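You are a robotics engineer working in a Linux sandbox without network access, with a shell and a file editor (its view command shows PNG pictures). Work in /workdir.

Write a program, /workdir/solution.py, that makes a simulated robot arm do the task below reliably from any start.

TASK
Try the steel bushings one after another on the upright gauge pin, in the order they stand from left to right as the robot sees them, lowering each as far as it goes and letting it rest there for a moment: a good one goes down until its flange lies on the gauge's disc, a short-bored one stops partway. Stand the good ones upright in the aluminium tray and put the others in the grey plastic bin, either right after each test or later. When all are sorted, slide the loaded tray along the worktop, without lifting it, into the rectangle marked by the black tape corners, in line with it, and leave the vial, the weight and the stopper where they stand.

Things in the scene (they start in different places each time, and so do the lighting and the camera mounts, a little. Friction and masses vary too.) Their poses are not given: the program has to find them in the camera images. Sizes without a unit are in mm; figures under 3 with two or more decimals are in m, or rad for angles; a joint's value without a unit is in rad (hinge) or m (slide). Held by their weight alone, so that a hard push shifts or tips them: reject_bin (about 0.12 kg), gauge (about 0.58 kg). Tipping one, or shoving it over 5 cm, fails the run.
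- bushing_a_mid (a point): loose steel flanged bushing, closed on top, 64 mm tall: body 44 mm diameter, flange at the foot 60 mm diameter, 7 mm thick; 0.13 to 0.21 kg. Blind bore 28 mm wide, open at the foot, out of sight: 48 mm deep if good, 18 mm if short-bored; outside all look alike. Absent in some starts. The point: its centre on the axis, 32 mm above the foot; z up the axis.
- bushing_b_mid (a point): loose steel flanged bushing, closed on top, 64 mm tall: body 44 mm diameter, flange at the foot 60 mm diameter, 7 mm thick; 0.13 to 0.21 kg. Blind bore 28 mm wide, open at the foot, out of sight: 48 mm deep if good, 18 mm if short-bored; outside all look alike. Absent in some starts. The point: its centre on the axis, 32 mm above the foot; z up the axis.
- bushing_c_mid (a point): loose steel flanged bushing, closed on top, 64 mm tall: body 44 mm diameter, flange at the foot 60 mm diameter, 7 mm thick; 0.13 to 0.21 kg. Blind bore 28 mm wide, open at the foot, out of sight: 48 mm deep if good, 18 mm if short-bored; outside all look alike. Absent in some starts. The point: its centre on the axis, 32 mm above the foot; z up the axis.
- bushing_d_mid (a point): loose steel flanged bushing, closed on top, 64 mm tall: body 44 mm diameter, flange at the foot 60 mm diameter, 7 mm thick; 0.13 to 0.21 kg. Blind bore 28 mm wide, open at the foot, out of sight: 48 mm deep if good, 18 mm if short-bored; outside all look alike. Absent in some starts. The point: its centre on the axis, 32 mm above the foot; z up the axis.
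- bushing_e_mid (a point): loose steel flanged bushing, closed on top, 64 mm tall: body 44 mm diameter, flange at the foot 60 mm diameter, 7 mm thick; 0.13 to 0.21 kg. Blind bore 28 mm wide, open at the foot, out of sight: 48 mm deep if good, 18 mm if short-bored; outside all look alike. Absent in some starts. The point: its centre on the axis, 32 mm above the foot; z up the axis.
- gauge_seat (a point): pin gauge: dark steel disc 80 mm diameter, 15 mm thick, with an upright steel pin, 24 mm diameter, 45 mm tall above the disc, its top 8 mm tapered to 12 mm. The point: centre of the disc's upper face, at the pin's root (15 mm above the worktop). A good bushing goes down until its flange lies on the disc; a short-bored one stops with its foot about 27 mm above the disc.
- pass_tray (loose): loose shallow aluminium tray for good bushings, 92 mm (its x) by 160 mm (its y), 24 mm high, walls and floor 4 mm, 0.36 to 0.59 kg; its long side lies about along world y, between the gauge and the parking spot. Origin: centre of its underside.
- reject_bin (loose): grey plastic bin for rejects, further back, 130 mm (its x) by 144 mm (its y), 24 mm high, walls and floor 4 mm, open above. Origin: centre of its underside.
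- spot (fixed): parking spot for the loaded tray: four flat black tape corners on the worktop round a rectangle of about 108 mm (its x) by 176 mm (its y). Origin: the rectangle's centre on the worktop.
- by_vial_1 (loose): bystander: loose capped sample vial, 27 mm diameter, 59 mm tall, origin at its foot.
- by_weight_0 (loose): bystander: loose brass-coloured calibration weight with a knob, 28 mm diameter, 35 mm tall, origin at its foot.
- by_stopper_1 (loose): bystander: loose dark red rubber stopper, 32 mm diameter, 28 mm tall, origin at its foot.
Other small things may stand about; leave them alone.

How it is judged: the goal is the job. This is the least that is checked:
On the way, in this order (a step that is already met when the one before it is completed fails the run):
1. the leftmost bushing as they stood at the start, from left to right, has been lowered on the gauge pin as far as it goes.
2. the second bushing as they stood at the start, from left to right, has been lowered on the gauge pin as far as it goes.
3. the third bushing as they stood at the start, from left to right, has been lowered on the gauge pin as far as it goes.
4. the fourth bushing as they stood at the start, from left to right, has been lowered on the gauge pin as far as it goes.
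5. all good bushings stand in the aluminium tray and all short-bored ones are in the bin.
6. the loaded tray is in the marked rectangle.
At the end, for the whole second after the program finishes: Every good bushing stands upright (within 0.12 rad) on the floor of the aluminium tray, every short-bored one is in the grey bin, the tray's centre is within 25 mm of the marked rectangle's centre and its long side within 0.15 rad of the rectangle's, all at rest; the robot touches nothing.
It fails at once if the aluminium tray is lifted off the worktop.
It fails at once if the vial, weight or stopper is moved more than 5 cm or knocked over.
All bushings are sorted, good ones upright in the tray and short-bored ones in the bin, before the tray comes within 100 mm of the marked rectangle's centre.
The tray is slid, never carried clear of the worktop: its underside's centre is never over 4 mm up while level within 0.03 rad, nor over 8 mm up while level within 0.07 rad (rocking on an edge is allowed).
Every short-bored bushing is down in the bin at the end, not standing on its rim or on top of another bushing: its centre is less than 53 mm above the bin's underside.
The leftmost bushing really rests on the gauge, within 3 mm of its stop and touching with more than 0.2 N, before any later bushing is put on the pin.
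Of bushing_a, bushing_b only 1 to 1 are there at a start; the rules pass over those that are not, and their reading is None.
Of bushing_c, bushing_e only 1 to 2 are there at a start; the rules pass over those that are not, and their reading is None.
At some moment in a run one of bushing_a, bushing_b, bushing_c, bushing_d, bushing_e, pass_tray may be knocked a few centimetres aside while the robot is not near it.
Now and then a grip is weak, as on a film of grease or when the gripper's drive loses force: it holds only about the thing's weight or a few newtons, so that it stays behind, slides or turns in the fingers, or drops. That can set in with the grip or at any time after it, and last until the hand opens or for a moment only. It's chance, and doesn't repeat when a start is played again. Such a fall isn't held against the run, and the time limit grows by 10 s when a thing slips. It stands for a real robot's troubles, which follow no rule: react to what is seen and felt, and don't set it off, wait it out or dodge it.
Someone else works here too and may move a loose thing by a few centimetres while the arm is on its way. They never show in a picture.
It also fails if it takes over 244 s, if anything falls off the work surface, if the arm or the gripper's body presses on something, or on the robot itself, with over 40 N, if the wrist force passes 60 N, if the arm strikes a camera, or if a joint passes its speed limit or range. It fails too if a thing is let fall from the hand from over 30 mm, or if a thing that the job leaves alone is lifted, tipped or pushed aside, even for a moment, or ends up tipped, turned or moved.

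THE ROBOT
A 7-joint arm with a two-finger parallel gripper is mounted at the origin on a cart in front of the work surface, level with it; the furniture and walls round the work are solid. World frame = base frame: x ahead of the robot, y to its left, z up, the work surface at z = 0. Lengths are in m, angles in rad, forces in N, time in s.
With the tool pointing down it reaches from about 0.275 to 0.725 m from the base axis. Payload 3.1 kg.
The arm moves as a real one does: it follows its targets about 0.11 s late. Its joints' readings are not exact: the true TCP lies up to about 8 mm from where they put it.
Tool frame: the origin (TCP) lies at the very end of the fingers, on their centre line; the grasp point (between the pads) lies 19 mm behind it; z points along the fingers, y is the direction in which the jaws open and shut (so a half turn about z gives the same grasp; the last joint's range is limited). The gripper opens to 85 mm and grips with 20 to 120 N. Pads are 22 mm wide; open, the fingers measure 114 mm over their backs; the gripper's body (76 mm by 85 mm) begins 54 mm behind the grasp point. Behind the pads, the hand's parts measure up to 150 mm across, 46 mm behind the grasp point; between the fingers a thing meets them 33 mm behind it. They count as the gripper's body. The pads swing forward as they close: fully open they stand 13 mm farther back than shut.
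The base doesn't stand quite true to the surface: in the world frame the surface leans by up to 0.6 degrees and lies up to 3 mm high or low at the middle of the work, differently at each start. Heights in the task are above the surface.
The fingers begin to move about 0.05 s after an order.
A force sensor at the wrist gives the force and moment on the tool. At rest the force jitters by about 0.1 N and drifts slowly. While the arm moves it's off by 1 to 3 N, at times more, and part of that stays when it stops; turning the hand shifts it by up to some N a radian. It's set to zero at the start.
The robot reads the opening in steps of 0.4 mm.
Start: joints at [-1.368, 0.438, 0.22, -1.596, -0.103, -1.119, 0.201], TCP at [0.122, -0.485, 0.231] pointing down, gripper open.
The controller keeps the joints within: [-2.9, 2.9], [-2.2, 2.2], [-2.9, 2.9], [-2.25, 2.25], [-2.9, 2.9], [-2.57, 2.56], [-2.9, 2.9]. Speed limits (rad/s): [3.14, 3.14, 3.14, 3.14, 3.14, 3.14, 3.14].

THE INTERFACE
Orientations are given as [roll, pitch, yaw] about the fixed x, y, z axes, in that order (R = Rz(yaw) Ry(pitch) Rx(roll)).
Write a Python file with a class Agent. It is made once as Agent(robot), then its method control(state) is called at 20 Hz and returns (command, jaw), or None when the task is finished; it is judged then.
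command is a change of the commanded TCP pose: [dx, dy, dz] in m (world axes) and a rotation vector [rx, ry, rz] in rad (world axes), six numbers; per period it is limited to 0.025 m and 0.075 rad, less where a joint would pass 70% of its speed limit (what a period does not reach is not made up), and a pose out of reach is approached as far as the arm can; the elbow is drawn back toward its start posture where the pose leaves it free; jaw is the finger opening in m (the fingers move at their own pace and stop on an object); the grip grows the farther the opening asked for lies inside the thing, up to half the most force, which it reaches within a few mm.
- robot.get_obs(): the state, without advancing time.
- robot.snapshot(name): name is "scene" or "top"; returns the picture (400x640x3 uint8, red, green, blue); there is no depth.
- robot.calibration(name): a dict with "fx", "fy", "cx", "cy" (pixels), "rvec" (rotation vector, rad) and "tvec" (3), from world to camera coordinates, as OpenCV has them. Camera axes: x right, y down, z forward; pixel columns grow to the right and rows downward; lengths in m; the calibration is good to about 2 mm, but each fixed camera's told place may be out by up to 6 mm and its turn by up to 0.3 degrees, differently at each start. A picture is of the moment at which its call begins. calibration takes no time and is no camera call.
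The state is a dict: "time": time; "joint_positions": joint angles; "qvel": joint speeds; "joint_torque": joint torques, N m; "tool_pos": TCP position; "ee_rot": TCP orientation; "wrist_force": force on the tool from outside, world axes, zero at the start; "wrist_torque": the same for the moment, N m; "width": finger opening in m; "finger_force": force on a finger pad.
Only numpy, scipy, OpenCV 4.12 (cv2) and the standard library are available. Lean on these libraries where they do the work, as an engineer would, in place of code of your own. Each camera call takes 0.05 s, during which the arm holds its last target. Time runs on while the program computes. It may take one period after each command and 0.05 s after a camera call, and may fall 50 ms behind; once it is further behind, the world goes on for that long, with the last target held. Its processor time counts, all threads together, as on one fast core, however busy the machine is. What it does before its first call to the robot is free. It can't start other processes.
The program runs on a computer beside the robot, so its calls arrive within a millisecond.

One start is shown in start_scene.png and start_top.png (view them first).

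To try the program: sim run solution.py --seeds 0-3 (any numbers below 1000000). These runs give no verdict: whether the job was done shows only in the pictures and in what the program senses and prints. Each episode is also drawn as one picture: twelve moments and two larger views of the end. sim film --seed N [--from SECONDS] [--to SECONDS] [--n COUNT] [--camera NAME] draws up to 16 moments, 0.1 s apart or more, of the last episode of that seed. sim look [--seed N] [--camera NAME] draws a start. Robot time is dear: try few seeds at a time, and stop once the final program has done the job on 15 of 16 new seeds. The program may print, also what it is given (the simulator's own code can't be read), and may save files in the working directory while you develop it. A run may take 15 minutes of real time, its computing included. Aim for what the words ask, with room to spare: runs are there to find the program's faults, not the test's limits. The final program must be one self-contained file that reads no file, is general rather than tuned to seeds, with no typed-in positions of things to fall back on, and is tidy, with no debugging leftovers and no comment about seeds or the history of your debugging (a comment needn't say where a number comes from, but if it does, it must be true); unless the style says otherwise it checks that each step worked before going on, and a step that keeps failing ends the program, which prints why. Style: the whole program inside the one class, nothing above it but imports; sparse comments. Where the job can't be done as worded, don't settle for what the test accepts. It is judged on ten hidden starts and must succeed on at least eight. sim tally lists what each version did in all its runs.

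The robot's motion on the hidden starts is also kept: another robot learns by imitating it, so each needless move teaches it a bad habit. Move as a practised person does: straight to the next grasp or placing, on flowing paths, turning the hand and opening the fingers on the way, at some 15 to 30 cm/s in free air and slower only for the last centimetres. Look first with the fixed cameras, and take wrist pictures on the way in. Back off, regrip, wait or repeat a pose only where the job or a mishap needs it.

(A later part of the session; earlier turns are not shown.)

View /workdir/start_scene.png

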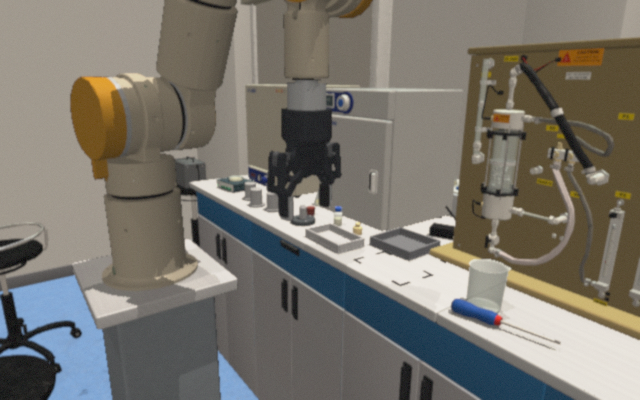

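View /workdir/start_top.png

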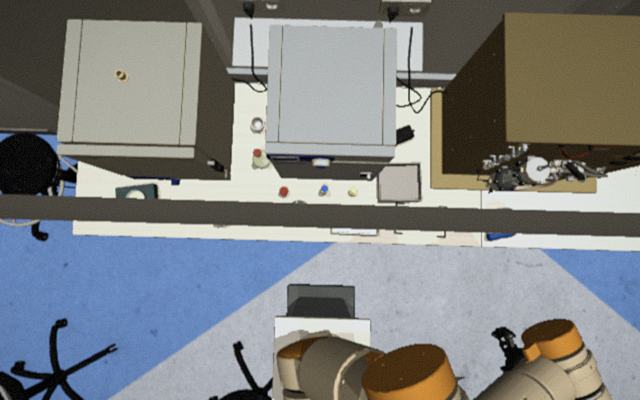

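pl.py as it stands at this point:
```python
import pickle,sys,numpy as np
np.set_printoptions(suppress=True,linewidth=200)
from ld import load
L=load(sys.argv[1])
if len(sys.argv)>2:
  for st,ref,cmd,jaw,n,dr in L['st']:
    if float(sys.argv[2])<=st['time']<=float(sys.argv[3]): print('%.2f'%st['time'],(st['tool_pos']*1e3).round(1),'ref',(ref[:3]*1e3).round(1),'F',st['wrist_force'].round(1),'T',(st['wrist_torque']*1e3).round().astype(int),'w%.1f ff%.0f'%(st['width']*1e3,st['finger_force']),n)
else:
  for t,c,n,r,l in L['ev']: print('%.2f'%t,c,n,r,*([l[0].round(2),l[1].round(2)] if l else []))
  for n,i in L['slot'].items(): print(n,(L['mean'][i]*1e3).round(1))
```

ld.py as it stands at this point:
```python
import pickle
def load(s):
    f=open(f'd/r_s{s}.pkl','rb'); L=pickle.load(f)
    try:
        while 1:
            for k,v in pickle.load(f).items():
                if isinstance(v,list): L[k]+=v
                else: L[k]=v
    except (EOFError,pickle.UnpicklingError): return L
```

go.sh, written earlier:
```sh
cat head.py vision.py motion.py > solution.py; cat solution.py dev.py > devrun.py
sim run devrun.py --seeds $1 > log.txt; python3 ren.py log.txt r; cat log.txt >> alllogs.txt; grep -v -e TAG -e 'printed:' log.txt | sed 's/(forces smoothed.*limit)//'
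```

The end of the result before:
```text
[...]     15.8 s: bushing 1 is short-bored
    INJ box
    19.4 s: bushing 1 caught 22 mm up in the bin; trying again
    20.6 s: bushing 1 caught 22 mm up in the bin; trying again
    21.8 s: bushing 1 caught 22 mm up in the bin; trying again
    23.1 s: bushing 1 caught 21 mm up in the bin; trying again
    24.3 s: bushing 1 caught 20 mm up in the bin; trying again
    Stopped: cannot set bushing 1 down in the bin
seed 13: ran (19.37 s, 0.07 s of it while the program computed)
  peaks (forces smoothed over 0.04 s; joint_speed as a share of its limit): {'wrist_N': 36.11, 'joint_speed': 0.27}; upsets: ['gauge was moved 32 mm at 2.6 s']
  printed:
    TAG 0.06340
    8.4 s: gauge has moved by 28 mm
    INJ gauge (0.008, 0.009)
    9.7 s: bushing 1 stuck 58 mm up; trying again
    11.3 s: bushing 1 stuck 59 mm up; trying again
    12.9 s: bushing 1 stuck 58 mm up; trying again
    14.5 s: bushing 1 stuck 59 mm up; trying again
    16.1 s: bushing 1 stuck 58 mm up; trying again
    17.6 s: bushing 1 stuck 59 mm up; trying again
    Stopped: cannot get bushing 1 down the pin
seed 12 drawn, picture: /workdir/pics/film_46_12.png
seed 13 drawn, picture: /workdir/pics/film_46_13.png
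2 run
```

```bash
cd /workdir; python3 pl.py 13 9 11.4; cat > fs.py <<'E'
from ld import load
import numpy as np
from scipy.spatial.transform import Rotation as Ro
np.set_printoptions(suppress=True,precision=3,linewidth=200)
# free-air: regress the moment on the force while the hand accelerates; gravity moment against lean
for s in (0,1,2,3,5,6,7,9):
    S=load(s)['st']; A=[];b=[]
    for i in range(10,len(S)-8):
        if S[i][4].endswith('test/lower/wait') and S[i-1][4].endswith('test/lower') and S[i][0]['tool_pos'][2]>.06:
            base=np.mean([np.r_[x[0]['wrist_force'],x[0]['wrist_torque']] for x in S[i-6:i-2]],0)
            for x in S[i:i+8]:
                w=np.r_[x[0]['wrist_force'],x[0]['wrist_torque']]-base; R=Ro.from_euler('xyz',x[0]['ee_rot']).as_matrix()
                A.append(np.r_[np.cross(R[:,2],w[:3])]); b.append(w[3:]-np.cross(R[:,2]*-.019+[0,0,-.029],w[:3]))
    A=np.array(A);b=np.array(b); L=(A*b).sum()/(A*A).sum(); print(s,len(A),L,(b-L*A).std(0))
E
python3 fs.py
```

```text
9.02 [511.8  65.6  97.3] ref [512.7  65.7  93.7] F [-0.1  0.1 -2.3] T [372 375  -6] w42.6 ff61 sort/test/lower
9.07 [511.5  65.6  95.2] ref [512.7  65.7  92.2] F [-0.1 -0.2 -2.1] T [369 356  11] w42.6 ff61 sort/test/lower
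9.12 [511.3  65.4  93.6] ref [512.7  65.7  90.7] F [-0.1 -0.5 -1.6] T [352 335  -9] w42.6 ff61 sort/test/lower
9.17 [510.9  65.1  92.1] ref [512.7  65.7  89.2] F [ 0.   0.3 -1.9] T [359 340   1] w42.6 ff61 sort/test/lower
9.22 [510.6  64.7  90.9] ref [512.7  65.7  90.9] F [-2.   1.9  8.7] T [-4 92  9] w42.6 ff62 sort/test/lower/wait
9.27 [511.7  64.4  90.9] ref [512.7  65.7  90.9] F [-2.5  0.7 12.1] T [-427  278 -117] w42.6 ff62 sort/test/lower/wait
9.32 [512.4  64.2  90.9] ref [512.7  65.7  91. ] F [-2.3 -0.1 13.8] T [-689  271 -164] w42.6 ff62 sort/test/rest
9.37 [512.5  64.4  91. ] ref [512.7  65.7  90.9] F [-0.9 -1.1  4.2] T [-321  183  -78] w42.6 ff61 sort/test/rest
9.42 [512.5  64.8  91.1] ref [512.7  65.7  90.9] F [ 0.1 -0.7  3.4] T [-214   98  -23] w42.6 ff61 sort/test/rest
9.47 [512.4  65.2  91.1] ref [512.7  65.7  90.8] F [ 0.  -0.3  1.1] T [ 56 177  -5] w42.6 ff61 sort/test/rest
9.52 [512.4  65.2  91.1] ref [512.7  65.7  90.8] F [-0.  -0.6  2.8] T [-97 112 -20] w42.6 ff61 sort/test/snap_both/snap/snap
9.57 [512.4  65.1  91.1] ref [512.7  65.7  90.8] F [-0.3 -0.4  3.2] T [-53 193 -33] w42.6 ff61 sort/test/snap_both/snap/snap
9.67 [512.6  65.2  91.1] ref [512.7  65.7  91.4] F [-0.9 -0.5  5.1] T [-255  292  -92] w42.6 ff62 sort/test/arrive
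9.77 [512.7  65.3  91.1] ref [512.7  65.7  92.5] F [-1.  -0.8  5.6] T [-344  262  -96] w42.6 ff62 sort/test/arrive
9.82 [512.7  65.3  91.1] ref [512.7  65.7  94.2] F [-0.7 -1.2  3.7] T [-242  205  -60] w42.6 ff61 sort/test/arrive/wait
9.87 [512.7  65.7  91.1] ref [512.7  65.7  96.2] F [-0.1 -1.   2.8] T [-147  183  -50] w42.6 ff61 sort/test/arrive/wait
9.92 [512.8  66.4  91.1] ref [512.7  65.7  98.1] F [-0.1 -0.6  2.9] T [-120  201  -37] w42.6 ff61 sort/test/arrive/wait
9.97 [512.5  66.5  91.3] ref [512.7  65.7  99.5] F [ 0.6  0.9 -2.6] T [450 309  34] w42.6 ff61 sort/test/arrive/wait
10.02 [511.6  65.3  92.6] ref [512.7  65.7 100.3] F [-0.7  0.4 -3.1] T [359 437 -23] w42.6 ff61 sort/test/arrive/wait
10.07 [511.8  64.3  95.4] ref [512.7  65.7 100.6] F [-0.4  0.1 -1.7] T [282 332 -22] w42.6 ff61 sort/test/arrive/wait
10.12 [512.4  64.5  97.8] ref [512.7  65.7 100.6] F [-0.2 -0.  -1.4] T [326 346  -7] w42.6 ff61 sort/test/arrive/wait
10.17 [513.   65.   99.5] ref [512.7  65.6 100.6] F [ 0.6  0.5 -1.7] T [346 310   9] w42.6 ff61 sort/test/lower
10.22 [513.2  65.2 100.2] ref [512.5  65.  100.6] F [ 0.3 -0.2 -1.9] T [298 318   3] w42.6 ff61 sort/test/lower
10.27 [512.9  65.9 100.1] ref [512.   63.9 100.4] F [-0.   0.1 -1.7] T [331 333 -11] w42.6 ff61 sort/test/lower
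10.32 [512.6  66.7  99.9] ref [511.5  62.3  99.9] F [-0.4  0.3 -2.2] T [365 338   1] w42.6 ff61 sort/test/lower
10.37 [512.3  66.8 100. ] ref [510.8  60.6  99. ] F [-0.2  0.6 -2.1] T [418 368   9] w42.6 ff61 sort/test/lower
10.42 [512.3  65.5 100.5] ref [510.3  59.2  97.9] F [-0.7  0.3 -2.2] T [367 399  -6] w42.6 ff61 sort/test/lower
10.47 [513.2  63.8 101.3] ref [510.   58.4  96.5] F [-0.2 -0.  -1.6] T [327 350  -4] w42.6 ff61 sort/test/lower
10.52 [513.9  62.4 101.9] ref [509.8  58.   95. ] F [ 0.5  0.2 -0.9] T [361 278   8] w42.6 ff61 sort/test/lower
10.57 [513.4  60.4 101.6] ref [509.8  58.   93.4] F [-0.1  0.1 -0.7] T [299 303  -6] w42.6 ff61 sort/test/lower
10.62 [512.1  58.7  99.9] ref [509.8  58.   91.9] F [ 0.  -1.  -1.4] T [280 340 -26] w42.6 ff61 sort/test/lower
10.67 [510.8  57.9  97.2] ref [509.8  58.   90.4] F [-0.5 -0.5 -1.8] T [300 376 -25] w42.6 ff61 sort/test/lower
10.72 [509.9  57.8  94.3] ref [509.8  58.   88.9] F [ 0.2  0.2 -2.1] T [326 360 -10] w42.6 ff61 sort/test/lower
10.77 [509.3  58.   91.7] ref [509.8  58.   87.4] F [ 0.   0.3 -2.8] T [353 342  -7] w42.6 ff61 sort/test/lower
10.82 [509.7  57.8  90.5] ref [509.8  58.   90.5] F [-2.7  2.1 21.1] T [-707  110 -128] w42.6 ff63 sort/test/lower/wait
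10.87 [510.3  57.3  90.1] ref [509.8  58.   90.5] F [-3.6  4.7 37.1] T [-850 -380  -27] w42.6 ff65 sort/test/lower/wait
10.92 [510.3  57.2  90. ] ref [509.8  58.   90.8] F [-1.8  5.9 36.3] T [-579 -676  103] w42.6 ff65 sort/test/rest
10.97 [510.1  57.3  90.1] ref [509.8  58.   91. ] F [-0.4  4.1 32.7] T [-844 -933  112] w42.6 ff64 sort/test/rest
11.02 [510.1  57.4  90.1] ref [509.8  58.   91.2] F [-0.5  3.3 31.9] T [-937 -878   95] w42.6 ff64 sort/test/rest
11.07 [510.   57.4  90.2] ref [509.8  58.   91.4] F [-0.3  2.4 28.9] T [-986 -828   65] w42.6 ff64 sort/test/rest
11.12 [510.   57.5  90.3] ref [509.8  58.   91.4] F [ 0.2  1.9 26.2] T [-903 -828   79] w42.6 ff64 sort/test/snap_both/snap/snap
11.17 [509.9  57.5  90.4] ref [509.8  58.   91.4] F [ 0.9  1.2 23.4] T [-922 -860   90] w42.6 ff63 sort/test/snap_both/snap/snap
11.27 [509.7  57.6  90.5] ref [509.8  58.   92. ] F [ 1.8  0.1 19. ] T [-870 -853  101] w42.6 ff63 sort/test/arrive
11.37 [509.6  57.7  90.6] ref [509.8  58.   93. ] F [ 2.4 -0.3 15.9] T [-840 -905  121] w42.6 ff62 sort/test/arrive
0 16 0.21801215345158642 [0.039 0.113 0.021]
1 8 0.2152537326908515 [0.033 0.044 0.019]
2 24 0.21463441714084008 [0.068 0.096 0.018]
3 8 0.2152914199693976 [0.014 0.028 0.008]
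5 24 0.21106765322309115 [0.041 0.041 0.013]
6 24 0.20872995403635 [0.056 0.063 0.019]
7 16 0.21719762963356268 [0.07  0.036 0.014]
9 16 0.22268799614855847 [0.073 0.039 0.023]
```

```bash
cd /workdir; cat head.py; cat -n motion.py; cat inj.py; cat dev.py; cat go.sh
```

```bash
cd /workdir; cat -n vision.py; sim tally
```

```text
import time
from collections import deque
from types import SimpleNamespace

import cv2
import numpy as np
from scipy.linalg import block_diag
from scipy.spatial import cKDTree
from scipy.spatial.transform import Rotation


class Agent:
    """Gauges the bushings, sorts them and parks the tray.

    Things are found by matching their outlines to image edges. One Kalman filter
    holds their poses and the errors of the cameras, the worktop and the arm.
    The job is a generator: `yield` waits one period, `yield BUSY` only if time is short.
    A pose is x, y, z, the heading of the jaws' line of travel and the lean about that line.
    """

    class Mishap(Exception):
        """The bushing is not, or no longer, safely in the hand."""

    BUSY = "busy"
    DT = 0.05
    BINS = 12
    # Stacked cylinders: radius, bottom, top. The hand's black collar counts from the TCP.
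    ROUND = {
        "bushing": [(0.030, 0.0, 0.007), (0.022, 0.007, 0.064)],
        "gauge": [(0.040, 0.0, 0.015), (0.012, 0.015, 0.057)],
        "collar": [(0.0365, 0.135, 0.173), (0.0285, 0.173, 0.213)],
    }
    HALF = {"tray": (0.046, 0.080), "bin": (0.065, 0.072), "spot": (0.051, 0.085)}
    WALL, RIM = 0.004, 0.024
    GOOD_STOP, SHORT_STOP, PIN_TOP = 0.015, 0.042, 0.060
    GRIP_HEIGHT, CARRY, CLEAR = 0.029, 0.092, 0.105
    OPEN, SHUT, LET_GO, PUSHER = 0.082, 0.036, 0.054, 0.040
    FAST, SPIN = 0.25, 0.7
    # Leaning the hand keeps the bulky wrist out of the furniture round the bin.
    LEAN, HEADING = 0.37, 0.8
    # Places in a container's own frame, and the jaw heading wanted there.
    SLOTS = {
        "tray": [(0.0, 0.0355, HEADING), (0.0, -0.0355, HEADING)],
        "bin": [(-0.027, 0.0335, 1.95), (-0.027, -0.0335, 0.85), (0.027, 0.0, 1.8)],
    }

    def __init__(self, robot):
        cv2.setNumThreads(1)
        self.robot = robot
        self.calib = {name: robot.calibration(name) for name in ("scene", "top")}
        self.init_filter()
        self.read(robot.get_obs())
        self.command = self.tool.copy()
        self.trail = deque([self.tool.copy()] * 8, maxlen=8)
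        self.smoothing = np.hanning(10)[1:-1] / np.hanning(10).sum()
        self.sent = deque([(self.now, self.tool[:3].copy())], maxlen=8)
        self.route, self.droop, self.lead = [], np.zeros(3), 0.0
        self.jaw, self.travel_opening = self.OPEN, self.OPEN
        self.touching, self.holding, self.lifted, self.slipped = False, False, False, False
        self.row, self.placed, self.found, self.base = [], {"tray": [], "bin": []}, 0, {}
        self.job = self.run()

    def control(self, state):
        self.period_start = time.process_time()
        before = self.now
        self.read(state)
        try:
            if self.holding and self.width < self.SHUT + 0.003:
                self.holding = False
                step = self.job.throw(self.Mishap("it slipped out of the fingers"))
            else:
                step = next(self.job)
            while step is self.BUSY and time.process_time() - self.period_start < 0.025:
                step = next(self.job)
        except StopIteration:
            return None
        except RuntimeError as reason:
            print("Stopped:", reason)
            return None
        return self.follow(self.now - before), self.jaw

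    def read(self, state):
        self.now, self.force, self.torque = state["time"], state["wrist_force"], state["wrist_torque"]
        self.width, self.squeeze = state["width"], state["finger_force"]
        self.joints, self.joint_speed = state["joint_positions"], np.abs(state["qvel"]).max()
        self.rotation = Rotation.from_euler("xyz", state["ee_rot"])
        jaws, back = self.rotation.apply([[0, -1, 0], [0, 0, -1]])
        yaw = (np.arctan2(jaws[1], jaws[0]) + np.pi / 2) % (2 * np.pi) - np.pi / 2
        self.tool = np.r_[state["tool_pos"], yaw, np.arcsin(back @ self.turn(yaw)[:, 1])]
     1	
     2	    # ---- motion ----
     3	
     4	    def reference(self):
     5	        return self.smoothing @ np.array(self.trail)
     6	
     7	    def follow(self, elapsed):
     8	        """Runs a point along the route; its recent trail, averaged, is the smooth target."""
     9	        unhurried = self.joint_speed < 1.1
    10	        for _ in range(2 if elapsed > 1.5 * self.DT and unhurried else 1):
    11	            previous, point = self.reference(), self.trail[-1].copy()
    12	            left = self.DT * min(1.0, 1.4 / (self.joint_speed + 1e-6)) ** 2
    13	            while self.route and left > 0:
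    14	                goal, speed = self.route[0]
    15	                way = goal - point
    16	                needed = max(np.linalg.norm(way[:3]) / speed, np.linalg.norm(way[3:]) / (self.SPIN if goal[4] else 1.1), 1e-9)
    17	                point += way * min(1.0, left / needed)
    18	                left -= needed
    19	                if left >= 0:
    20	                    self.route.pop(0)
    21	            self.trail.append(point)
    22	        stride = self.reference() - previous
    23	        # At low speed, learn how far the arm stands off its lagged command.
    24	        trust = 0.0 if self.touching else 0.2 / (1 + (np.linalg.norm(stride * (1, 1, 1, 0.3, 0.3)) / 0.003) ** 2)
    25	        times, points = zip(*self.sent)
    26	        moments = self.now - np.array([0.08, 0.12, 0.19, 0.27])
    27	        lagged = np.array([np.interp(moments, times, c).mean() for c in np.transpose(points)])
    28	        self.droop += trust * (self.tool[:3] - lagged - self.droop)
    29	        step = self.reference() + self.lead * unhurried * stride - np.r_[self.droop, 0, 0] - self.command
    30	        step[:3] *= min(1.0, 0.025 / (np.linalg.norm(step[:3]) + 1e-9))
    31	        step[3:] *= min(1.0, 0.07 / (np.linalg.norm(step[3:]) + 1e-9))
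    32	        before = self.orientation(self.command)
    33	        self.command += step
    34	        self.lead = 0.0
    35	        self.sent.append((self.now, self.command[:3].copy()))
    36	        trim = 0.4 * trust * (before * self.rotation.inv()).as_rotvec()
    37	        return np.r_[step[:3], (self.orientation(self.command) * before.inv()).as_rotvec() + trim]
    38	
    39	    def orientation(self, pose):
    40	        return Rotation.from_matrix(self.turn(*pose[3:]) @ [[0, -1, 0], [-1, 0, 0], [0, 0, -1]])
    41	
    42	    def halt(self, pose):
    43	        self.route = []
    44	        self.trail.extend([pose] * 8)
    45	
    46	    def nudge(self, offset):
    47	        offset = np.r_[offset, 0.0, 0.0]
    48	        self.trail.extend([p + offset for p in self.trail])
    49	        self.route = [(goal + offset, speed) for goal, speed in self.route]
    50	
    51	    def pose(self, point, yaw, lean=LEAN):
    52	        """The pose that brings the TCP, or the foot of a held bushing, to a point."""
    53	        point = point - (self.turn(yaw) @ self.get("held") if self.holding else 0)
    54	        return np.r_[point - self.arm_error(point), yaw, lean]
    55	
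    56	    def travel(self, above):
    57	        """Up to the height of a pose, then across to it; the bin is entered and left by its front."""
    58	        start, stops = self.trail[-1], []
    59	        if start[2] < above[2] - 0.008:
    60	            start = np.r_[start[:2], above[2], start[3:]]
    61	            stops.append((start, 0.2))
    62	        door = np.array([self.get("bin")[0] - 0.11, self.get("bin")[1] + 0.06])
    63	        for inside, outside in ((start, above), (above, start)):
    64	            if inside[0] > door[0] + 0.04 and inside[1] < door[1] + 0.02 < outside[1]:
    65	                share = np.linalg.norm(door - inside[:2]) / np.linalg.norm((outside - inside)[:2])
    66	                stops.append((np.r_[door, (inside + (outside - inside) * min(share, 0.3))[2:]], self.FAST))
    67	        self.route = stops + [(above, self.FAST)]
    68	
    69	    def approach(self, distance):
    70	        """Goes on until the route is nearly run, setting the empty fingers on the way."""
    71	        while self.route and np.linalg.norm((self.route[-1][0] - self.trail[-1])[:2]) >= distance:
    72	            if not self.holding and self.tool[2] > 0.08:
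    73	                self.jaw = self.travel_opening
    74	            yield
    75	
    76	    def hover(self, low, both=False):
    77	        """Finishes the route and takes pictures while curving down towards a pose."""
    78	        yield from self.approach(0.0)
    79	        self.route = [(low, 0.06)]
    80	        yield from self.wait(0.1 if both else 0.15)
    81	        return (yield from self.snap_both()) if both else [(yield from self.snap("scene"))]
    82	
    83	    def wait(self, seconds, until=None):
    84	        end = self.now + seconds - 1e-6
    85	        while self.now < end and not (until and until()):
    86	            yield
    87	
    88	    def arrive(self):
    89	        while self.route:
    90	            yield
    91	        yield from self.wait(0.35)
    92	
    93	    def lower(self, stops, slow, yielding=0.0):
    94	        """Goes down through (pose, speed) stops, feeling finely below the height `slow`.
    95	
    96	        Returns the force and moment that stopped the hand, or None.
    97	        """
    98	        first = stops[0][0]
    99	        self.route = [(np.r_[first[:2], max(first[2], self.trail[-1][2]), first[3:]], 0.12)] + list(stops)
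   100	        recent = deque([np.r_[self.force, self.torque]] * 4, maxlen=4)
   101	        while self.route or self.reference()[2] > stops[-1][0][2] + 0.0005:
   102	            yield
   103	            load = np.r_[self.force, self.torque] - np.mean(recent, 0)
   104	            if load[2] > (3.0 if self.tool[2] < slow else 7.0):
   105	                self.touching = True
   106	                here = self.reference()
   107	                self.halt(np.r_[here[:2], self.tool[2] + (0.0 if self.tool[2] < slow else 0.003), here[3:]])
   108	                yield from self.wait(0.1)
   109	                return np.r_[self.force, self.torque] - np.mean(recent, 0)
   110	            side = np.linalg.norm(load[:2])
   111	            if self.tool[2] > slow:
   112	                recent.append(np.r_[self.force, self.torque])
   113	            elif side > 1.5:
   114	                self.nudge(np.r_[load[:2] / side * min(yielding * (side - 1.5), 0.001), 0])
   115	        return None
   116	
   117	    def contact_side(self, load):
   118	        """Unit direction from the held bushing's axis to where its foot was touched."""
   119	        sensor = self.where("collar") + 0.15 * self.turn(*self.tool[3:])[:, 2]
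   120	        moment = load[3:] - np.cross(self.where("held") - sensor, load[:3])
   121	        side = np.array([-moment[1], moment[0]])
   122	        return side / (np.linalg.norm(side) + 1e-9)
   123	
   124	    def jaw_heading(self, centre, opening, wanted):
   125	        """The heading nearest the wanted one at which the fingers clear the neighbours."""
   126	        play = (-15, 20) if self.inside("bin", centre, 0.0) else (-25, 75)
   127	        angles = wanted + np.radians(np.arange(*play, 5))
   128	        room = np.full(len(angles), 0.006)
   129	        for other in self.bushings() + ["gauge"]:
   130	            if np.linalg.norm((self.where(other) - centre)[:2]) < 0.03:
   131	                continue
   132	            local = np.abs([(self.where(other) - centre) @ self.turn(a) - (0, 0.003, 0) for a in angles])[:, :2]
   133	            outside = np.maximum(local - (opening / 2 + 0.016, 0.012), 0)
   134	            room = np.minimum(room, np.linalg.norm(outside, axis=1) - 0.022)
   135	        return angles[np.argmax(room - 0.006 * np.abs(angles - wanted))]
   136	
   137	    def inside(self, box, xy, margin):
   138	        local = (np.asarray(xy)[..., :2] - self.get(box)[:2]) @ self.turn(self.heading(box))[:2, :2]
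   139	        return (np.abs(local) < np.subtract(self.HALF[box], margin)).all(-1)
   140	
   141	    # ---- the job ----
   142	
   143	    def run(self):
   144	        top = yield from self.snap("top")
   145	        # The hand hides the row at the start, so the scene picture is taken as it swings to the front.
   146	        x, y, z, yaw, _ = self.tool
   147	        radius = 0.9 * np.hypot(x, y)
   148	        bearings = np.linspace(np.arctan2(y, x), 0, 7)[1:]
   149	        self.route = [(np.r_[radius * np.cos(b), radius * np.sin(b), z, yaw + 0.07 * k, self.LEAN * k / 10], self.FAST)
   150	                      for k, b in enumerate(bearings, 1)]
   151	        yield from self.wait(3.0, lambda: np.hypot(self.tool[0] - x, self.tool[1] - y) > 0.22)
   152	        for _ in range(3):
   153	            scene = yield from self.snap("scene")
   154	            if (yield from self.survey(top, scene)):
   155	                yield from self.watch_hand(scene)
   156	                self.row, self.found = [], 0
   157	                yield from self.scan_row([scene, top], 3)
   158	                if len(self.row) >= 3:
   159	                    break
   160	        else:
   161	            raise RuntimeError("cannot find everything the job needs")
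   162	        while self.row:
   163	            yield from self.sort(self.row[0])
   164	        yield from self.park()
   165	
   166	    def sort(self, name):
   167	        box = None
   168	        for _ in range(6):
   169	            try:
   170	                yield from self.pick(name)
   171	                if box is None:
   172	                    box = yield from self.test(name)
   173	                    print(f"{self.now:.1f} s: {name} is {'good' if box == 'tray' else 'short-bored'}")
   174	                yield from self.place(name, box)
   175	                break
   176	            except self.Mishap as reason:
   177	                print(f"{self.now:.1f} s: trouble with {name}: {reason}")
   178	                yield from self.recover(name)
   179	                if box and self.base[name] == self.WALL and self.inside(box, self.get(name), 0.025):
   180	                    self.placed[box].append(name)
   181	                    break
   182	        else:
   183	            raise RuntimeError(f"cannot get a lasting hold of {name}")
   184	        shots = yield from self.snap_both()
   185	        yield from self.wait(0.5, lambda: self.width > 0.05)
   186	        self.touching = False
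   187	        self.route = [(np.r_[self.trail[-1][:2], max(self.CLEAR, self.trail[-1][2]), self.trail[-1][3:]], 0.2)]
   188	        yield from self.scan_row(shots, len(self.row))
   189	
   190	    def pick(self, name):
   191	        def aim():
   192	            wanted = self.SLOTS["bin"][0][2] if self.inside("bin", self.get(name), -0.03) else self.HEADING
   193	            return self.jaw_heading(self.where(name), self.OPEN, wanted)
   194	
   195	        def at(height):
   196	            ahead = self.turn(yaw)[:, 1] * 0.019 * np.sin(self.LEAN)
   197	            return self.pose(self.where(name) + (0, 0, height) - ahead, yaw)
< truncated lines 287-349 >
....rest(0.2)
   261	            shots = yield from self.snap_both()
   262	            yield from self.watch_hand(shots[0])
   263	            for box, stop in (("tray", self.GOOD_STOP), ("bin", self.SHORT_STOP)):
   264	                if -0.011 < foot() - stop < 0.0085:
   265	                    if abs(foot() - stop) > 0.004:
   266	                        self.reset("held", self.get("held"), [0.0005, 0.003, 0.01])
   267	                    self.constrain(lambda: self.where("held") - self.on_top(self.get("gauge"), stop),
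   268	                                   ["held", "arm", "worktop", "gauge"], [0.0015, 0.0015, 0.0007])
   269	                    if self.squeeze < 15:
   270	                        raise self.Mishap("the grip is giving way")
   271	                    yield from self.rest(0.1)
   272	                    for thing in [box] + self.placed[box]:
   273	                        yield from self.track(thing, shots)
   274	                    yield from self.rest(0.1)
   275	                    return box
   276	            print(f"{self.now:.1f} s: {name} stuck {1000 * foot():.0f} mm up; trying again")
   277	            if load is not None and foot() > 0.05:
   278	                miss = np.clip(0.009 - 0.75 * (self.PIN_TOP - foot()), 0.003, 0.009)
   279	                self.reset("gauge", self.where("held")[:2] + miss * self.contact_side(load), [0.003] * 2)
   280	            self.route = [(np.r_[self.trail[-1][:2], at(0.068)[2], self.trail[-1][3:]], 0.08)]
   281	            yield from self.arrive()
   282	            self.touching = False
   283	        raise RuntimeError(f"cannot get {name} down the pin")
   284	
   285	    def rest(self, seconds):
   286	        """Stays on the stop, easing off to a light load."""
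   287	        end = self.now + seconds - 1e-6
   288	        while self.now < end:
   289	            self.nudge([0, 0, 1e-5 * (self.force[2] - 9)])
   290	            yield
   291	
   292	    def free_slot(self, box):
   293	        """A free place in a container's frame, a roomier one to pass the rim at, and the jaw heading."""
   294	        limit = np.subtract(self.HALF[box], self.WALL + 0.030)
   295	        grid = np.stack(np.meshgrid(*[np.arange(-h, h, 0.001) for h in limit]), -1).reshape(-1, 2)
   296	        to_wall, to_others = (limit - np.abs(grid)).min(1), np.ones(len(grid))
   297	        for other in self.placed[box]:
   298	            local = (self.where(other) - self.where(box)) @ self.turn(self.heading(box))
   299	            to_others = np.minimum(to_others, np.linalg.norm(grid - local[:2], axis=1))
   300	        room = np.minimum(to_wall, to_others - 0.060).clip(max=0.003)
   301	        slots = np.array(self.SLOTS[box])
   302	        cost = 0.1 * np.linalg.norm(grid[:, None] - slots[:, :2], axis=2) + 0.0007 * np.arange(len(slots))
   303	        cell, slot = np.unravel_index(np.argmax(room[:, None] - cost), cost.shape)
   304	        if room[cell] < -0.008:
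   305	            raise RuntimeError(f"no room left in the {box}")
   306	        room = np.minimum(to_wall, to_others - 0.052).clip(max=0.010)
   307	        entry = np.argmax(room - 0.3 * np.linalg.norm(grid - grid[cell], axis=1))
   308	        return np.c_[grid[[cell, entry]], [0, 0]], slots[slot, 2]
   309	
   310	    def place(self, name, box):
   311	        def target(high=False):
   312	            return self.where(box) + self.turn(self.heading(box)) @ slot[int(high)]
   313	
   314	        def aim():
   315	            return self.jaw_heading(target(), self.LET_GO, wanted)
   316	
   317	        def at(height):
   318	            return self.pose(target(height > 0.017) + (0, 0, height), yaw)
   319	
   320	        if self.slipped or self.squeeze < 15:
   321	            raise self.Mishap("the grip is giving way")
   322	        slot, wanted = self.free_slot(box)
   323	        yaw = aim()
   324	        yield from self.lift(lambda: at(self.CARRY))
   325	        shots = yield from self.hover(at(0.076))
   326	        yield from self.watch_hand(shots[0])
   327	        yield from self.track(box, shots)
   328	        stops = [(at(0.04), 0.15), (at(0.018), 0.05), (at(0.015), 0.04)]
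   329	        for attempt in range(5):
   330	            load = yield from self.lower(stops + [(at(-0.005), 0.02)], at(0.02)[2])
   331	            if load is None or self.where("held")[2] > target()[2] + 0.009:
   332	                yield from self.watch_hand((yield from self.snap("scene")))
   333	            height = self.where("held")[2] - target()[2]
   334	            # Up to a flange's thickness too high is only trouble next to another bushing.
   335	            crowded = any(np.linalg.norm(self.where(b) - target()) < 0.067 for b in self.placed[box])
   336	            if height < (0.0085 if crowded and attempt < 2 else 0.015):
   337	                break
   338	            print(f"{self.now:.1f} s: {name} caught {1000 * height:.0f} mm up in the {box}; trying again")
   339	            if load is not None:
   340	                step = 0.006 if height > 0.017 else 0.003
   341	                slot[int(height > 0.017)] -= step * np.r_[self.contact_side(load), 0] @ self.turn(self.heading(box))
   342	            self.route = [(self.trail[-1] + (0, 0, 0.006, 0, 0), 0.06)]
   343	            yield from self.arrive()
   344	            self.touching = False
   345	            stops = [(at(h), 0.03) for h in (0.018, 0.015) if h < height or h < 0.017]
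   346	        else:
   347	            raise RuntimeError(f"cannot set {name} down in the {box}")
   348	        self.constrain(lambda: self.where("held")[2:] - self.where(box)[2] - self.WALL,
   349	                       ["held", "arm", "worktop"], [0.001], 3)
   350	        self.reset(name, self.where("held")[:2], [0.0015] * 2)
   351	        self.base[name], self.holding, self.touching, self.jaw = self.WALL, False, True, self.LET_GO
   352	        self.placed[box].append(name)
   353	
   354	    def recover(self, name):
   355	        """Lets go if need be, lifts the hand clear and finds the bushing again."""
   356	        last = self.where("held" if self.lifted else name)
   357	        self.route = []
   358	        self.holding, self.jaw = False, self.LET_GO if self.width < self.LET_GO else self.jaw
   359	        yield from self.wait(0.2)
   360	        self.touching = False
   361	        self.row = [b for b in self.row if b != name]
   362	        for retreat in (0.0, 0.1):
   363	            here = self.trail[-1]
   364	            self.route = [(np.r_[here[0] - retreat, here[1], max(here[2], self.CLEAR + self.base.get(name, 0.0)), here[3:]], 0.2)]
   365	            yield from self.arrive()
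   366	            shots = yield from self.snap_both()
   367	            if (yield from self.find_standing(name, last, shots)):
   368	                return
   369	        raise RuntimeError(f"{name} is lost or has fallen over")
   370	
   371	    def find_standing(self, name, last, shots):
   372	        centre, reach = self.on_top(last), 0.12
   373	        views = yield from self.views_round(shots, centre, [reach + 0.04] * 2, self.bushings())
   374	        rows = yield from self.search(views, "bushing", centre - reach, centre + reach, 0.003)
   375	        rows = rows[np.linalg.norm(rows[:, :2] - self.get("gauge"), axis=1) > 0.06]
   376	        for box in self.placed:
   377	            rows = rows[~self.inside(box, rows, -0.02)]
   378	        raised = yield from self.search(views, "bushing", centre - reach, centre + reach, 0.003, height=self.WALL)
   379	        raised[:, 2] = self.WALL
   380	        rows = np.vstack([rows] + [raised[self.inside(box, raised, 0.028)] for box in self.placed])
   381	        if np.linalg.norm(last[:2] - self.get("gauge")) < reach:
   382	            for stop in (self.GOOD_STOP, self.SHORT_STOP):
   383	                gauge = self.get("gauge")
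   384	                pinned = yield from self.search(views, "bushing", gauge - 0.006, gauge + 0.007, 0.003, height=stop)
   385	                pinned[:, 2] = stop
   386	                rows = np.vstack([rows, pinned])
   387	        x, y, base, score = rows[np.argmax(rows[:, 3] - 60 * np.linalg.norm(rows[:, :2] - last[:2], axis=1))]
   388	        self.base[name] = base
   389	        self.reset(name, [x, y], [0.005] * 2)
   390	        return score > 12 and any([self.sight(view, name, 0.22, self.bushings()) for view in views])
   391	
   392	    def park(self):
   393	        """Pushes the tray's rear wall with both fingertips, which keeps it square to the hand."""
   394	        def behind(tray, gap, height):
   395	            point = np.r_[tray[:2], 0] + self.turn(tray[2]) @ (-0.003, self.HALF["tray"][1] + 0.011 + gap, 0)
   396	            return self.pose(self.on_top(point, height), tray[2], 0.0)
   397	
   398	        self.travel_opening = self.PUSHER
   399	        self.travel(behind(self.get("tray"), 0.008, self.CLEAR))
   400	        shots = yield from self.hover(behind(self.get("tray"), 0.008, 0.08), both=True)
   401	        yield from self.watch_hand(shots[0])
   402	        yield from self.track("tray", shots)
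   403	        start, spot = self.get("tray"), self.get("spot")
   404	        over_disc = np.linalg.norm(behind(start, 0.008, 0)[:2] - self.get("gauge")) < 0.06
   405	        gap, height = (0.005, 0.018) if over_disc else (0.008, 0.011)
   406	        stops = [(behind(start, gap, 0.034), 0.14), (behind(start, gap, height), 0.055)]
   407	        if (yield from self.lower(stops, 0.0)) is not None:
   408	            raise RuntimeError("no room for the fingers behind the tray")
   409	        self.route = [(behind(start, -0.002, height), 0.04)]
   410	        corner = self.where("bin") + self.turn(self.heading("bin")) @ (np.r_[self.HALF["bin"], 0] * (-1, 1, 0))
   411	        share = np.clip((corner[1] + self.HALF["tray"][1] - start[1]) / (spot[1] - start[1]), 0.25, 1)
   412	        abreast = start + share * (spot - start)
   413	        if abreast[0] > max(corner[0] - self.HALF["tray"][0] - 0.006, spot[0]):
   414	            abreast[0] = max(corner[0] - self.HALF["tray"][0] - 0.006, spot[0])
   415	            self.route.append((behind(abreast, 0.0, 0.011), 0.08))
   416	        # Pushed more aslant than this, the tray would pivot on one finger.
   417	        slack = 0.35 * abs(spot[1] - start[1])
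   418	        goal = np.r_[np.clip(spot[0], start[0] - slack, start[0] + slack), spot[1:]]
   419	        for _ in range(3):
   420	            self.route.append((behind(goal, 0.0, 0.011), 0.13))
   421	            while self.route or np.linalg.norm(self.reference() - self.trail[-1]) > 0.0005:
   422	                if np.linalg.norm(self.force) > 25:
   423	                    raise RuntimeError("the tray is blocked")
   424	                yield
   425	            yield from self.wait(0.1)
   426	            before = self.where("tray"), self.heading("tray")
   427	            self.reset("tray", spot, [0.01, 0.01, 0.1])
   428	            self.carry_along("tray", *before)
   429	            shots = [(yield from self.snap("scene"))]
   430	            seen = self.sight((yield from self.views_round(shots, self.where("spot"), [0.1, 0.14], []))[0],
   431	                              "tray", 0.18, self.bushings())
   432	            miss = (self.where("tray") - self.where("spot")) @ self.turn(spot[2])
   433	            if not seen or miss[1] < 0.01:
   434	                break
   435	            goal = goal - self.turn(spot[2]) @ (0, miss[1], 0)
   436	        self.route = [(behind(goal, 0.008, 0.016), 0.08), (behind(goal, 0.015, self.CLEAR), 0.2)]
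   437	        yield from self.arrive()
   438	        off, askew = np.linalg.norm(miss), abs(self.heading("tray") - spot[2])
   439	        if not seen or off > 0.02 or askew > 0.12:
   440	            raise RuntimeError("the tray is not seen in line within the tape corners")
   441	        print(f"{self.now:.1f} s: tray parked, {1000 * off:.0f} mm and {askew:.2f} rad off")


_Base2 = Agent
class Agent(_Base2):
    """development only: injects faults into my own commands to exercise the recovery code"""
    n_track = 0; n_lift = 0; n_box = 0
    def track(s, name, shots, *a):
        r = yield from super().track(name, shots, *a)
        if name == 'gauge':
            s.n_track += 1
            d = {1: (0.008, 0.009), 2: (-0.005, 0.003), 3: (0.002, -0.015)}.get(s.n_track)
            if d: s.mean[s.slot['gauge']] += d; print('INJ gauge', d)
        if name in ('bin', 'tray') and len(shots) == 1 and s.holding:
            s.n_box += 1
            if s.n_box == 1: s.mean[s.slot[name][0]] -= 0.017; print('INJ box')
            if s.n_box == 3: s.drop = True
        return r
    drop = False
    def lift(s, goal):
        s.n_lift += 1
        if s.n_lift == 4:
            print('INJ stays on gauge'); s.holding = False; s.jaw = 0.05; yield from s.wait(0.25)
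            s.route = [(s.trail[-1] + (0, 0, 0.05, 0, 0), 0.2)]; yield from s.wait(0.5); raise s.Mishap('injected')
        yield from super().lift(goal)
    def control(s, st):
        if s.drop and s.where('held')[2] < 0.018:
            s.drop = False; print('INJ drop'); s.holding = False; s.jaw = 0.054
            s.job.throw(s.Mishap('injected drop'))
        return super().control(st)


import pickle as _pk
_Base = Agent
class Agent(_Base):
    def __init__(s, robot):
        s.L = {'st': [], 'shots': [], 'ev': []}
        super().__init__(robot)
        s.L['cal'] = s.calib
        s.tag = '%.5f' % s.calib['top']['tvec'][0]
        s.fh = open('d/r_%s.pkl' % s.tag, 'wb')
        print('TAG', s.tag)
    def snap(s, c):
        shot = yield from super().snap(c)
        s.L['shots'].append((s.now, shot, s.mean.copy(), dict(s.slot)))
        return shot
    def sight(s, view, name, *a, **k):
        r = super().sight(view, name, *a, **k)
        s.L['ev'].append((s.now, view.camera, name, r, getattr(s,'_last',None))); s._last=None
        return r
    def fuse(s, jac, e, n, gate=np.inf):
        s._last = (e.copy(), np.sqrt(np.diag(jac @ s.cov @ jac.T + n)))
        return super().fuse(jac, e, n, gate)
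    def control(s, st):
        try:
            r = super().control(st)
        except Exception:
            import traceback; print(traceback.format_exc()); r = None
        g = s.job; names = []
        while g is not None and getattr(g, 'gi_frame', None): names.append(g.gi_code.co_name); g = g.gi_yieldfrom
        s.L['st'].append((st, s.reference(), s.command.copy(), s.jaw, '/'.join(names[1:]), s.droop.copy()))
        s.L['mean'], s.L['slot'] = s.mean, s.slot
        _pk.dump(s.L, s.fh); s.fh.flush()
        s.L = {'st': [], 'shots': [], 'ev': []}
        return r
cat head.py vision.py motion.py > solution.py; cat solution.py dev.py > devrun.py
sim run devrun.py --seeds $1 > log.txt; python3 ren.py log.txt r; cat log.txt >> alllogs.txt; grep -v -e TAG -e 'printed:' log.txt | sed 's/(forces smoothed.*limit)//'
```

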